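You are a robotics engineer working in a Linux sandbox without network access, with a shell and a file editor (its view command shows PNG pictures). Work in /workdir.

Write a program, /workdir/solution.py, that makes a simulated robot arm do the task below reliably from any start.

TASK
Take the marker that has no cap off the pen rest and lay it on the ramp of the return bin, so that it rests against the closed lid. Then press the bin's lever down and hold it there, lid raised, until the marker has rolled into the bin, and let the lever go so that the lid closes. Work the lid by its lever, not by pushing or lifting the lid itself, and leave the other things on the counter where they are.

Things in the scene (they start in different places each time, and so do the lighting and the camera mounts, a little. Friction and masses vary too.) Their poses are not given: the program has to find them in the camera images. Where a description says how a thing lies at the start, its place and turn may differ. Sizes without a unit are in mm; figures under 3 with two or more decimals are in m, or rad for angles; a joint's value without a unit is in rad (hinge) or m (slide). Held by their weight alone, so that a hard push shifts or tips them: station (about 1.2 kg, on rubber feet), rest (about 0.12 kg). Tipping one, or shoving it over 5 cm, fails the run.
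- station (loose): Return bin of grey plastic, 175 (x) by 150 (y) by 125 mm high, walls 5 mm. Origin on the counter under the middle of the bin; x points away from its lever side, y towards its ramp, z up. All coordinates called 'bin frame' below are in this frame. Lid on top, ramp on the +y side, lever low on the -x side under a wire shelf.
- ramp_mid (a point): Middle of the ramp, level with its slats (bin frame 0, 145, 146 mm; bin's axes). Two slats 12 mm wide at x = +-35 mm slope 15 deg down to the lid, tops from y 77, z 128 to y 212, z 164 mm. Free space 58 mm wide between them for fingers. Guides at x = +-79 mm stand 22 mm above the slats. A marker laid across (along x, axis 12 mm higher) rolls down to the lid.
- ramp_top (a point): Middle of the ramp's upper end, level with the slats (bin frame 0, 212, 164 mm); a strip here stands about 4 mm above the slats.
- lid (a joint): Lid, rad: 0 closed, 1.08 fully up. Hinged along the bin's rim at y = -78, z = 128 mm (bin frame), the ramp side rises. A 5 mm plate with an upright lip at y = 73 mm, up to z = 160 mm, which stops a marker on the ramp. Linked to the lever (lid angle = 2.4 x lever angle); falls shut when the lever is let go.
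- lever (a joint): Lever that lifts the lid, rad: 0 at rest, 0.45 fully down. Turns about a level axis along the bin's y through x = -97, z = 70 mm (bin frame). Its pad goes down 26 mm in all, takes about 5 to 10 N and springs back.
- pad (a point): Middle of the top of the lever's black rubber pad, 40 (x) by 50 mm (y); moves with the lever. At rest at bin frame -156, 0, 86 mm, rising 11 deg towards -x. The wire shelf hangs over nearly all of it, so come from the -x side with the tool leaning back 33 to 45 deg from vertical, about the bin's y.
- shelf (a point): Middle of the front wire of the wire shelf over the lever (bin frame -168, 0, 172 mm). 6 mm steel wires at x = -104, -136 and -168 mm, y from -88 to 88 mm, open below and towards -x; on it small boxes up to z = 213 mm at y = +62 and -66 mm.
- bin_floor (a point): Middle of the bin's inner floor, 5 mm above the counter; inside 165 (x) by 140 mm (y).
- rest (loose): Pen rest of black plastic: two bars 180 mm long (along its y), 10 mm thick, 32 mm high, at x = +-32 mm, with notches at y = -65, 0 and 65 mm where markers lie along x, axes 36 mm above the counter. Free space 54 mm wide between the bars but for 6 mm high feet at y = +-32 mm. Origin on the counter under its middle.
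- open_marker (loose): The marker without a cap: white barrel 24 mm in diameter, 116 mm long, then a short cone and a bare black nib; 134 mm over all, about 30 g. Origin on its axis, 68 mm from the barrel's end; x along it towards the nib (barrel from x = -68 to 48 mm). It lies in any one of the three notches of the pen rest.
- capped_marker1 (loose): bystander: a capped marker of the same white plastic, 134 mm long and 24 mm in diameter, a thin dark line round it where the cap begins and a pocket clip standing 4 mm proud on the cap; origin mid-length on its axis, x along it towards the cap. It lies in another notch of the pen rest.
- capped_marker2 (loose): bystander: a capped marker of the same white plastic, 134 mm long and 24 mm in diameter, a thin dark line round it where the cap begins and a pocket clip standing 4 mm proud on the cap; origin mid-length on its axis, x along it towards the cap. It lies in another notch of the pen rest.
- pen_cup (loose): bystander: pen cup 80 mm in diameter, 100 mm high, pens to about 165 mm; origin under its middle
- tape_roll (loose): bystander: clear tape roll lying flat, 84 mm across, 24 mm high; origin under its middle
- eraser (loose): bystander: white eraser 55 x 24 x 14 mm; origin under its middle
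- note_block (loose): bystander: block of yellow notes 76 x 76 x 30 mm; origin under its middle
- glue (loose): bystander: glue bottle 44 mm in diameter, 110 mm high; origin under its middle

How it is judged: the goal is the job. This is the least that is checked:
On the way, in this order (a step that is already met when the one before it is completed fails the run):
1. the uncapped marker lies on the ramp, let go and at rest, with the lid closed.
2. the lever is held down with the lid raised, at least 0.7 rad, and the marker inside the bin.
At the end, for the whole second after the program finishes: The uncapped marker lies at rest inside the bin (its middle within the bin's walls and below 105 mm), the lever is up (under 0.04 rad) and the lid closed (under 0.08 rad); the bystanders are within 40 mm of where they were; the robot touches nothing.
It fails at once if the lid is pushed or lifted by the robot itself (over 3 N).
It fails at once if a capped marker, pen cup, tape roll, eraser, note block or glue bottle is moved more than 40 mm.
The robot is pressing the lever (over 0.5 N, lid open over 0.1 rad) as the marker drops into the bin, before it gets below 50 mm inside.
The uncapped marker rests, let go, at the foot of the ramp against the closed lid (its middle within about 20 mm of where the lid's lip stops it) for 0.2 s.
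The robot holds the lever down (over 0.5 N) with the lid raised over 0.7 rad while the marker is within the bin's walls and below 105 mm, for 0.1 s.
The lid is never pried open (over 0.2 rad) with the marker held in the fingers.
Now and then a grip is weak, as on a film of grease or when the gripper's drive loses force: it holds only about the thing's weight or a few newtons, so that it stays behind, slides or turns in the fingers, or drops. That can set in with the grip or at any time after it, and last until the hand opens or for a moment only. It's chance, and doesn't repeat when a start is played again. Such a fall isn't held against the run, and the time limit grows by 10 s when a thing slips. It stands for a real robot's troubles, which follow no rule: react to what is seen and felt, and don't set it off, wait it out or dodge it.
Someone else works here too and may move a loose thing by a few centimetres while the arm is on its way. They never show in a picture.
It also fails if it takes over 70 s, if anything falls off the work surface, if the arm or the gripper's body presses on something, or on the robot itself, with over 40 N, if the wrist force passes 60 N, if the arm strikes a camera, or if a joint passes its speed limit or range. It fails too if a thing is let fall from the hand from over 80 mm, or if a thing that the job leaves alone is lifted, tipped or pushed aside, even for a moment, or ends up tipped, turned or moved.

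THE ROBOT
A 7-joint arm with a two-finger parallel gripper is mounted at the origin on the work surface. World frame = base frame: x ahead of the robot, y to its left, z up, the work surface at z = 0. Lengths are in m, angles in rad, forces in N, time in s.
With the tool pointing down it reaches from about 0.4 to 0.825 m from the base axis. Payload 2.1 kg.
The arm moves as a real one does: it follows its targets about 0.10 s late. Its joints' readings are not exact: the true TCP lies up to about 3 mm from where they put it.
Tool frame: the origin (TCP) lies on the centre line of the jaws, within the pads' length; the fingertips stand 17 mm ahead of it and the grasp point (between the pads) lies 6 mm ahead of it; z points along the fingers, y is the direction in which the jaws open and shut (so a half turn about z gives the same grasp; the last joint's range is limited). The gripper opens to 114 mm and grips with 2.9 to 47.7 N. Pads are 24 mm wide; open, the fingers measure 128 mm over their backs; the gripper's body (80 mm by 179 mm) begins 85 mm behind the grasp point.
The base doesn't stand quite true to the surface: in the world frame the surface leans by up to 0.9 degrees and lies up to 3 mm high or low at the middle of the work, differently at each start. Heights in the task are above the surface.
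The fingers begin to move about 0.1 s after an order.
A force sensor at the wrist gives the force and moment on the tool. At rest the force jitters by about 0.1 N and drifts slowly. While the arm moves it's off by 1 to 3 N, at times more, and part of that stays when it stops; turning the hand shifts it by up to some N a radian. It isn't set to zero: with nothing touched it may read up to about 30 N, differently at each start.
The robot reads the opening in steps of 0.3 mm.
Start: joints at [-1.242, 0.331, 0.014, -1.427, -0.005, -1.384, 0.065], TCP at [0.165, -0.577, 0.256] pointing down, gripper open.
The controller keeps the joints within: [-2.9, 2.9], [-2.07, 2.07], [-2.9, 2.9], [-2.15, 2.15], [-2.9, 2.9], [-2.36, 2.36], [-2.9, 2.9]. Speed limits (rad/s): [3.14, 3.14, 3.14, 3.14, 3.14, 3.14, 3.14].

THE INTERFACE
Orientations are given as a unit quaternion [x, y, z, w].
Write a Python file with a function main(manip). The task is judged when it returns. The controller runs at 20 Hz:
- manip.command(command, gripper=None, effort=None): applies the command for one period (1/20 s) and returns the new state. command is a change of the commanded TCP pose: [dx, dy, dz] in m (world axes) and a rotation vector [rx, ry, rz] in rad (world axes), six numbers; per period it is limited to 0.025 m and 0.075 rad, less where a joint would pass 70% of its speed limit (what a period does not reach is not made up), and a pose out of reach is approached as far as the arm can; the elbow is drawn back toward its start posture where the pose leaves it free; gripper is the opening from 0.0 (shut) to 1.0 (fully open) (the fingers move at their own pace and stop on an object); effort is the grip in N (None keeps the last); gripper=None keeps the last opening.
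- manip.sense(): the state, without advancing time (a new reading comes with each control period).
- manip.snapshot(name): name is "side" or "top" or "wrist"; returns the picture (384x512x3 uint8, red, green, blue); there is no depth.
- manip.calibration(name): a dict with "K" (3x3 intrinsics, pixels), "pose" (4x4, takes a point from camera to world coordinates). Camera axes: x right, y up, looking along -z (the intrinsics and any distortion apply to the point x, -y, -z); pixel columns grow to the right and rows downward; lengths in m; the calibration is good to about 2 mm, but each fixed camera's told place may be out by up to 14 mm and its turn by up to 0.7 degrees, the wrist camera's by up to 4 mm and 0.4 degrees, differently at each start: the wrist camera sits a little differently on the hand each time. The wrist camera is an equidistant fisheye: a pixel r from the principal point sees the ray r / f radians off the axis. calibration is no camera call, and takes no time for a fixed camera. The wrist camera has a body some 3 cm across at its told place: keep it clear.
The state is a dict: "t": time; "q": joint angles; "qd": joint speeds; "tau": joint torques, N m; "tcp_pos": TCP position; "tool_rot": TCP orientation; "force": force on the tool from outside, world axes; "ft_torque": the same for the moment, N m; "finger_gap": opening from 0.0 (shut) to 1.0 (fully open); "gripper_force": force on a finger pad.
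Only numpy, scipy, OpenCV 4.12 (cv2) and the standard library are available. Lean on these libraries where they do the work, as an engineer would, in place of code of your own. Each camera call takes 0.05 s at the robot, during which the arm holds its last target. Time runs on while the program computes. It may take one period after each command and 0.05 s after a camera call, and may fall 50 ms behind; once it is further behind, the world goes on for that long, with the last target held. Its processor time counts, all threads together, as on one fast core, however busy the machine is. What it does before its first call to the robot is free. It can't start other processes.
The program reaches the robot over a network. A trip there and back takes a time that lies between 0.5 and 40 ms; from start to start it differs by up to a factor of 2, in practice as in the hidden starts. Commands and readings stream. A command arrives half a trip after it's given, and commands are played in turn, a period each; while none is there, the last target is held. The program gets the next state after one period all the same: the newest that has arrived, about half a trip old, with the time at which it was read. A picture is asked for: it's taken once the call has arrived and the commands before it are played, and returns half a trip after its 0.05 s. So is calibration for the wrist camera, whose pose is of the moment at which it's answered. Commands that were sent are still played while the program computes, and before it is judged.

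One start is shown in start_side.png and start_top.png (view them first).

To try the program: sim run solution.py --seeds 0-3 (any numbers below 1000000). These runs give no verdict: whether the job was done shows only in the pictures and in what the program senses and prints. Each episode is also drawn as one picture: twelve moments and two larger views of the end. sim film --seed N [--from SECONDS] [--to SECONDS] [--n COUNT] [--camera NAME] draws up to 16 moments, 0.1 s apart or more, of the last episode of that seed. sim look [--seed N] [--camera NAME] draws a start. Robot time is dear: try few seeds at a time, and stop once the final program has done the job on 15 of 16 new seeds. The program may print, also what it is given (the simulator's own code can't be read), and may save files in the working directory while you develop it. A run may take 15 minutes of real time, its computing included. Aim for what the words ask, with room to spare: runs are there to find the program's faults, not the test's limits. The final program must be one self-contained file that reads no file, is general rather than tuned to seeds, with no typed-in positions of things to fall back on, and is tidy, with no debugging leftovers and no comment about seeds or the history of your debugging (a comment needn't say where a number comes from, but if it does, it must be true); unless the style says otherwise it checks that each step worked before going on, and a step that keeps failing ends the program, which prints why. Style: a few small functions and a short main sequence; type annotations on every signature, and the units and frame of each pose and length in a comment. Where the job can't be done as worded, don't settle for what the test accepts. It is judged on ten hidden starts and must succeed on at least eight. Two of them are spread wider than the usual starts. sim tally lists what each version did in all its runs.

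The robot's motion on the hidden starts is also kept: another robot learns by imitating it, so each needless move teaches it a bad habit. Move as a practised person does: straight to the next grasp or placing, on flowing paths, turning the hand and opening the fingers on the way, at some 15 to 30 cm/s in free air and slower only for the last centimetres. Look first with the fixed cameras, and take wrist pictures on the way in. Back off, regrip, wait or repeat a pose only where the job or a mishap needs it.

```bash
cd /workdir; ls -la; sim --help; nproc; python3 -V
```

View /workdir/start_side.png

View /workdir/start_top.png

```text
total 616
drwxr-xr-x  3 agent agent   4096 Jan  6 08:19 .
drwxr-xr-x 23 root  root    4096 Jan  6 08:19 ..
drwxr-xr-x  2 agent agent   4096 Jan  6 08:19 pics
-rw-r--r--  1 agent agent 329246 Jan  1  1970 start_side.png
-rw-r--r--  1 agent agent 285840 Jan  1  1970 start_top.png
usage: sim [-h] {run,look,film,tally} ...

positional arguments:
  {run,look,film,tally}

options:
  -h, --help            show this help message and exit
4
Python 3.13.15
```

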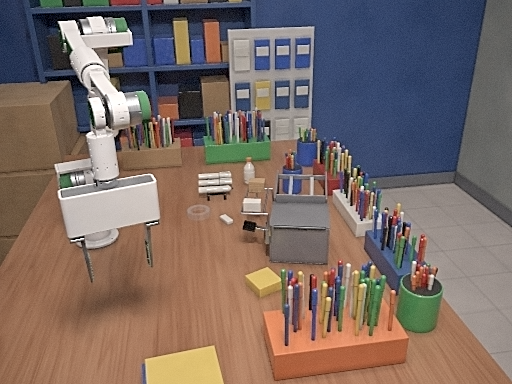

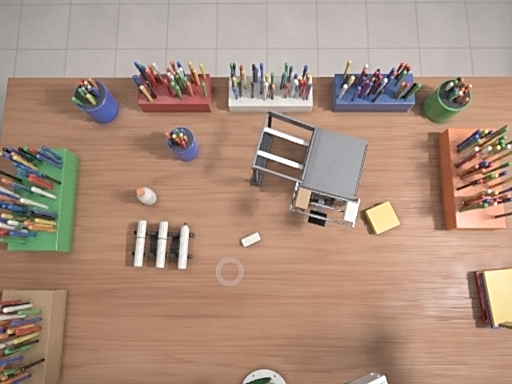

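```bash
cd /workdir; for c in run look film tally; do sim $c --help; done; ls pics; sim look --seed 1; ls pics; python3 -c "import matplotlib; print(1)"; pip list 2>/dev/null
```

```text
usage: sim run [-h] [--seeds SEEDS] [--film] program

positional arguments:
  program

options:
  -h, --help     show this help message and exit
  --seeds SEEDS
  --film
usage: sim look [-h] [--seed SEED] [--camera CAMERA]

options:
  -h, --help       show this help message and exit
  --seed SEED
  --camera CAMERA
usage: sim film [-h] [--seed SEED] [--from START] [--to STOP] [--n N]
                [--camera CAMERA]

options:
  -h, --help       show this help message and exit
  --seed SEED
  --from START
  --to STOP
  --n N
  --camera CAMERA
usage: sim tally [-h] [program]

positional arguments:
  program

options:
  -h, --help  show this help message and exit
picture: /workdir/pics/look_1.png
look_1.png
Traceback (most recent call last):
  File "<string>", line 1, in <module>
    import matplotlib; print(1)
    ^^^^^^^^^^^^^^^^^
ModuleNotFoundError: No module named 'matplotlib'
```

View /workdir/pics/look_1.png

```bash
cd /workdir; mkdir -p d; cat > grab.py <<'E'
import numpy as np, cv2, os, time, pickle
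def main(manip):
    s=manip.sense()
    out={'s':s}
    for n in ['top','side','wrist']:
        out[n]=(manip.snapshot(n),manip.calibration(n))
    k=len([f for f in os.listdir('d') if f.startswith('g')])
    print(k,s,{n:out[n][1] for n in ['top','side','wrist']})
    pickle.dump(out,open('d/g%d.pkl'%time.time_ns(),'wb'))
E
time sim run grab.py --seeds 0-1; ls d pics
```

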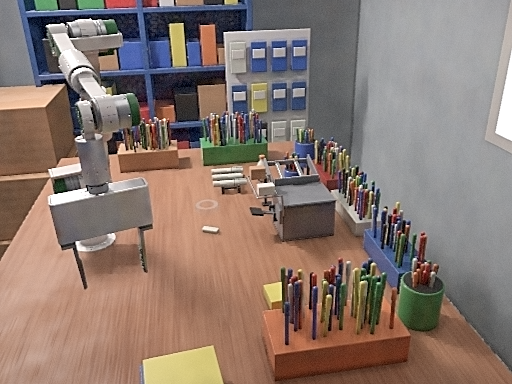

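```text
seed 0: ran (1.46 s)
  peaks (forces smoothed over 0.04 s; joint_speed as a share of its limit): {'wrist_N': 0.18, 'joint_speed': 0.0}
  printed:
    1 {'t': 0.0, 'q': array([-1.24088523e+00,  3.34734002e-01,  1.72865793e-02, -1.43146419e+00,
           -1.81042201e-07, -1.38364069e+00,  6.54026578e-02]), 'qd': array([ 2.94653717e-03,  3.63268647e-03, -4.77032955e-05, -4.77266483e-03,
            2.68321774e-03, -8.29013894e-04, -4.45069815e-05]), 'tau': array([ -0.1097936 , -19.01810904,  -0.92367061,  10.05710519,
            -0.4425118 ,  -0.26631092,   0.05279043]), 'tcp_pos': array([ 0.16777833, -0.57456062,  0.25091825]), 'tool_rot': array([ 0.79910869, -0.6011659 , -0.0018754 , -0.00462097]), 'force': array([  4.18001755,   7.89473377, -13.21479512]), 'ft_torque': array([ 0.2627703 , -0.01485511,  0.07292863]), 'gripper_force': 0.0, 'finger_gap': 1.0000176149374669} {'top': {'K': array([[406.76279988,   0.        , 250.38316322],
           [  0.        , 406.76279988, 196.25493929],
           [  0.        ,   0.        ,   1.        ]]), 'pose': array([[-0.03208952,  0.98010812, -0.19585285,  0.33138436],
           [-0.99942372, -0.03363534, -0.004571  ,  0.01286125],
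           [-0.01106765,  0.1955933 ,  0.98062264,  1.24703967],
           [ 0.        ,  0.        ,  0.        ,  1.        ]])}, 'side': {'K': array([[468.90963622,   0.        , 254.24091021],
           [  0.        , 468.90963622, 187.67222474],
           [  0.        ,   0.        ,   1.        ]]), 'pose': array([[ 9.88962763e-01,  5.75431744e-02, -1.36533649e-01,
             3.29859624e-01],
           [-1.48160341e-01,  3.90798386e-01, -9.08474070e-01,
            -1.43913376e+00],
           [ 1.08064798e-03,  9.18675898e-01,  3.95010667e-01,
             7.59109200e-01],
           [ 0.00000000e+00,  0.00000000e+00,  0.00000000e+00,
             1.00000000e+00]])}, 'wrist': {'K': array([[297.31863964,   0.        , 258.46744038],
           [  0.        , 297.31863964, 189.82841191],
           [  0.        ,   0.        ,   1.        ]]), 'pose': array([[-0.96079336,  0.26945159,  0.06536018,  0.19405269],
           [-0.27722913, -0.92978087, -0.24218081, -0.64223344],
           [-0.00448536, -0.25080547,  0.96802712,  0.41317417],
           [ 0.        ,  0.        ,  0.        ,  1.        ]])}}
seed 1: ran (1.45 s)
  peaks (forces smoothed over 0.04 s; joint_speed as a share of its limit): {'wrist_N': 0.33, 'joint_speed': 0.01}
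  printed:
    0 {'t': 0.0, 'q': array([-1.2431633 ,  0.334769  ,  0.01721512, -1.42742847, -0.0046108 ,
           -1.38237156,  0.06535826]), 'qd': array([ 4.75976954e-03, -3.35659924e-05,  8.40178629e-04, -7.61320831e-04,
            2.03422910e-03, -6.12664838e-03, -2.51003612e-03]), 'tau': array([  0.40694544, -19.09189907,  -0.56334308,  12.72422394,
            -0.3822383 ,  -0.21211586,   0.06936138]), 'tcp_pos': array([ 0.16574904, -0.57742033,  0.25283643]), 'tool_rot': array([ 0.79868275, -0.60175028, -0.00091451, -0.0012747 ]), 'force': array([ 1.13718254, -7.62557053, -3.41029259]), 'ft_torque': array([ 0.01937779, -0.01261779,  0.02305666]), 'gripper_force': 0.0, 'finger_gap': 1.0000176149374669} {'top': {'K': array([[406.76279988,   0.        , 250.38316322],
           [  0.        , 406.76279988, 196.25493929],
           [  0.        ,   0.        ,   1.        ]]), 'pose': array([[-0.04091757,  0.9804248 , -0.19259533,  0.31932173],
           [-0.99907509, -0.0426967 , -0.00509452,  0.03790163],
           [-0.01321798,  0.19220874,  0.98126504,  1.26188352],
           [ 0.        ,  0.        ,  0.        ,  1.        ]])}, 'side': {'K': array([[468.90963622,   0.        , 254.24091021],
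           [  0.        , 468.90963622, 187.67222474],
           [  0.        ,   0.        ,   1.        ]]), 'pose': array([[ 0.9852825 ,  0.10574079, -0.13430293,  0.33921755],
           [-0.1661144 ,  0.40705985, -0.89816941, -1.41860164],
           [-0.04030381,  0.90726025,  0.41863401,  0.78766917],
           [ 0.        ,  0.        ,  0.        ,  1.        ]])}, 'wrist': {'K': array([[297.31863964,   0.        , 258.46744038],
           [  0.        , 297.31863964, 189.82841191],
           [  0.        ,   0.        ,   1.        ]]), 'pose': array([[-9.61421199e-01,  2.66749326e-01,  6.71868692e-02,
             1.91822822e-01],
           [-2.75080332e-01, -9.32037334e-01, -2.35875432e-01,
            -6.44273155e-01],
           [-2.98942222e-04, -2.45257427e-01,  9.69457944e-01,
             4.15577933e-01],
           [ 0.00000000e+00,  0.00000000e+00,  0.00000000e+00,
             1.00000000e+00]])}}
2 run
d:
g1799223640678059556.pkl
g1799223642209377984.pkl

pics:
look_1.png

real	0m11.960s
user	0m0.028s
sys	0m0.008s
```

```bash
cd /workdir; sed -i '/print(k/d;/k=len/d' grab.py; for s in 0 1; do f=$(ls d/g* | head -1); mv $f d/s$s.pkl; done; for s in 2 3 4 5 6 7 8 9 10 11; do sim run grab.py --seeds $s >/dev/null; mv d/g* d/s$s.pkl; done
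cat > mont.py <<'E'
import pickle,cv2,numpy as np
D=[pickle.load(open(f'd/s{i}.pkl','rb')) for i in range(12)]
T=[d['top'][0][:,:,::-1] for d in D]
cv2.imwrite('pics/m.png',np.vstack([np.hstack(T[i*3:i*3+3]) for i in range(4)]))
cv2.imwrite('pics/w.png',np.hstack([D[0]['wrist'][0],D[1]['wrist'][0]])[:,:,::-1])
cv2.imwrite('pics/z.png',cv2.resize(T[0][80:300,100:420],None,fx=4,fy=4,interpolation=cv2.INTER_CUBIC))
E
python3 mont.py
```

View /workdir/pics/m.png

View /workdir/pics/w.png

View /workdir/pics/z.png

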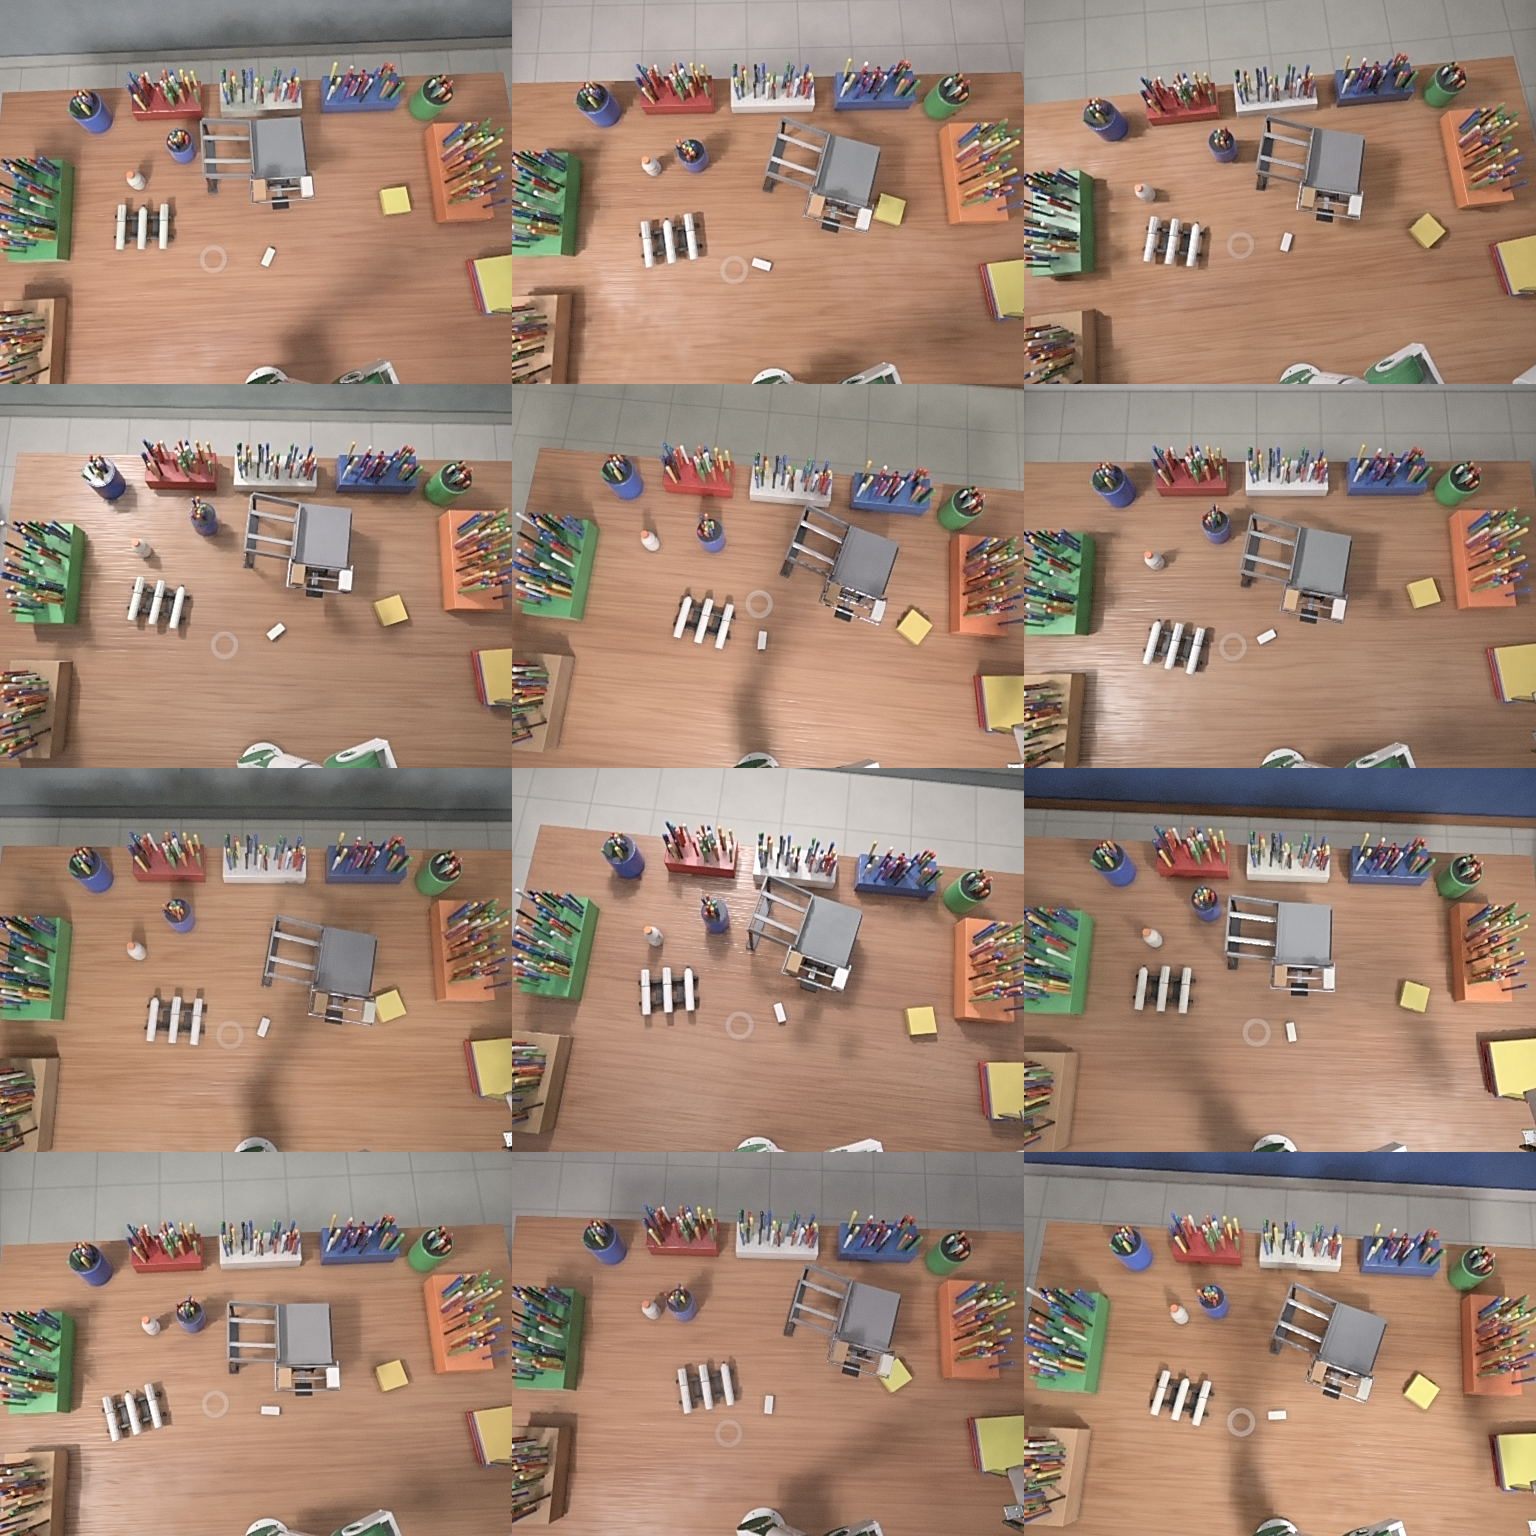

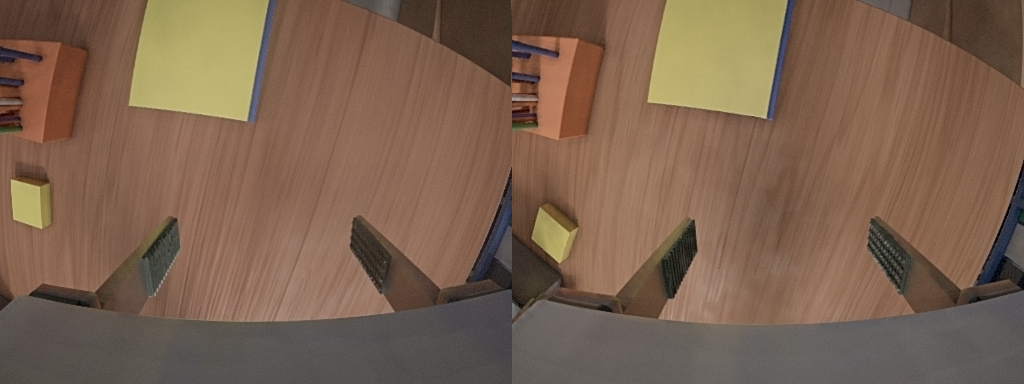

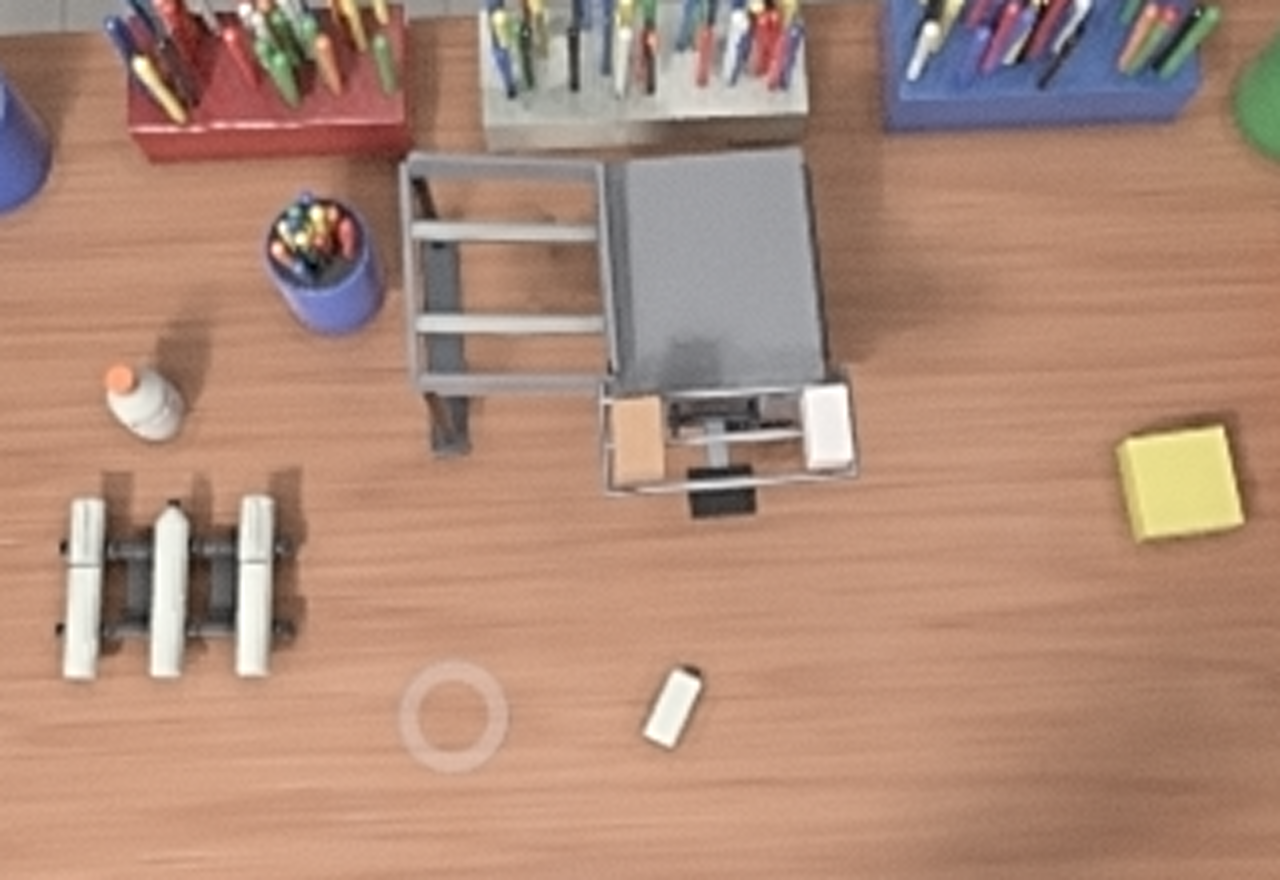

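```bash
cd /workdir; cat > lib0.py <<'E'
import numpy as np, cv2
from scipy.spatial.transform import Rotation as Rot
def project(cal,P,fish=False):
    T=cal['pose'];K=cal['K']
    c=(P-T[:3,3])@T[:3,:3]*[1,-1,-1]
    if fish:
        r=np.hypot(c[...,0],c[...,1])+1e-9; s=np.arctan2(r,c[...,2])/r
    else: s=1/c[...,2]
    return np.stack([K[0,0]*c[...,0]*s+K[0,2],K[1,1]*c[...,1]*s+K[1,2]],-1)
def rect(img,cal,xs,ys,z,fish=False):
    X,Y=np.meshgrid(xs,ys); uv=project(cal,np.stack([X,Y,np.full_like(X,z)],-1),fish).astype(np.float32)
    return cv2.remap(img,uv[...,0],uv[...,1],cv2.INTER_LINEAR)
def search(F,xs,ys,boxes,yaws,half):
    res=xs[1]-xs[0]; n=int(half/res); g=np.arange(-n,n+1)*res; X,Y=np.meshgrid(g,g); best=(-9,)
    Fp=cv2.copyMakeBorder(F,n,n,n,n,cv2.BORDER_REPLICATE)
    for a in yaws:
        u=X*np.cos(a)+Y*np.sin(a); v=-X*np.sin(a)+Y*np.cos(a); T=np.zeros(X.shape,np.float32)
        for x0,x1,y0,y1,w in boxes: T[(u>x0)&(u<x1)&(v>y0)&(v<y1)]=w
        T[T>0]/=T[T>0].sum(); T[T<0]/=-T[T<0].sum()
        S=cv2.matchTemplate(Fp,T,cv2.TM_CCORR); _,m,_,l=cv2.minMaxLoc(S)
        if m>best[0]: best=(m,xs[l[0]],ys[l[1]],a)
    return best
def feats(img):
    f=img.astype(np.float32); mx=f.max(2); mn=f.min(2)
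    sat=(mx-mn)/(mx+10)
    grey=np.clip((0.28-sat)/0.15,0,1)
    return grey, grey*np.clip((mn-110)/70,0,1)
def coarse(img,cal):
    grey,white=feats(img)
    xs=np.arange(.3,.9,.005); ys=np.arange(-.5,.55,.005)
    b=search(rect(grey,cal,xs,ys,.135),xs,ys,[(-.09,.12,-.11,-.08,-1),(-.07,.07,.09,.2,-1),(-.08,.08,-.07,.075,.3),(.029,.041,.08,.21,1),(-.041,-.029,.08,.21,1),(.074,.084,.08,.21,1),(-.084,-.074,.08,.21,1)],np.radians(np.arange(-60,61,3)),.23)
    xs=np.arange(.3,.9,.004); ys=np.arange(-.5,.55,.004)
    r=search(rect(white,cal,xs,ys,.04),xs,ys,[(-.085,.085,-.1,.1,-1)]+[(-.065,.065,y-.012,y+.012,1) for y in(-.065,0,.065)],np.radians(np.arange(-90,90,4)),.13)
    return b,r
if __name__=='__main__':
    import pickle,time
    for i in range(12):
        d=pickle.load(open(f'd/s{i}.pkl','rb')); t=time.time(); b,r=coarse(*d['top']); 
        s=d['s'];T=np.eye(4);T[:3,:3]=Rot.from_quat(s['tool_rot']).as_matrix();T[:3,3]=s['tcp_pos']; H=np.linalg.inv(T)@d['wrist'][1]['pose']
        print(i,np.round(b[:3],3),round(np.degrees(b[3])),np.round(r[:3],3),round(np.degrees(r[3])),round(time.time()-t,2),H[:3,3].round(4),Rot.from_matrix(H[:3,:3]).as_euler('xyz',degrees=True).round(2))
E
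python3 lib0.py
```

```text
0 [ 0.872  0.675 -0.05 ] -3 [0.886 0.48  0.376] -2 0.13 [ 0.071  -0.0068 -0.1629] [1.6597e+02 4.0000e-02 9.0040e+01]
1 [ 0.863  0.615 -0.23 ] -21 [0.855 0.448 0.3  ] 10 0.13 [ 0.0709 -0.0073 -0.1628] [1.6596e+02 4.0000e-02 9.0000e+01]
2 [ 0.797  0.645 -0.17 ] -18 [0.832 0.472 0.348] -14 0.13 [ 0.0709 -0.0071 -0.1628] [1.6596e+02 4.0000e-02 9.0010e+01]
3 [ 0.798  0.67  -0.17 ] -6 [0.832 0.476 0.324] -10 0.13 [ 0.0709 -0.0072 -0.1628] [1.6596e+02 2.0000e-02 9.0010e+01]
4 [ 0.826  0.615 -0.255] -21 [0.897 0.424 0.208] -10 0.13 [ 0.0709 -0.0069 -0.1628] [1.6596e+02 4.0000e-02 9.0040e+01]
5 [ 0.829  0.595 -0.12 ] -12 [0.797 0.368 0.32 ] -14 0.14 [ 0.0709 -0.0073 -0.1628] [1.6595e+02 3.0000e-02 9.0000e+01]
6 [ 0.874  0.565 -0.25 ] -12 [0.888 0.4   0.24 ] -2 0.13 [ 0.0709 -0.0073 -0.1628] [1.6596e+02 3.0000e-02 9.0000e+01]
7 [ 0.763  0.66  -0.145] -15 [0.889 0.456 0.32 ] 10 0.13 [ 0.0709 -0.0071 -0.1628] [1.6596e+02 3.0000e-02 9.0010e+01]
8 [ 0.832  0.645 -0.08 ] -3 [0.869 0.484 0.34 ] -2 0.13 [ 0.0709 -0.007  -0.1628] [1.6595e+02 3.0000e-02 9.0020e+01]
9 [ 0.838  0.595 -0.13 ] -6 [0.834 0.404 0.392] 14 0.2 [ 0.0709 -0.0066 -0.1628] [1.6596e+02 4.0000e-02 9.0050e+01]
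10 [ 0.879  0.625 -0.285] -18 [0.863 0.42  0.188] 10 0.13 [ 0.0709 -0.0072 -0.1628] [1.6596e+02 4.0000e-02 9.0010e+01]
11 [ 0.837  0.575 -0.185] -18 [0.896 0.38  0.316] -10 0.13 [ 0.0709 -0.0073 -0.1628] [1.6596e+02 3.0000e-02 9.0000e+01]
```

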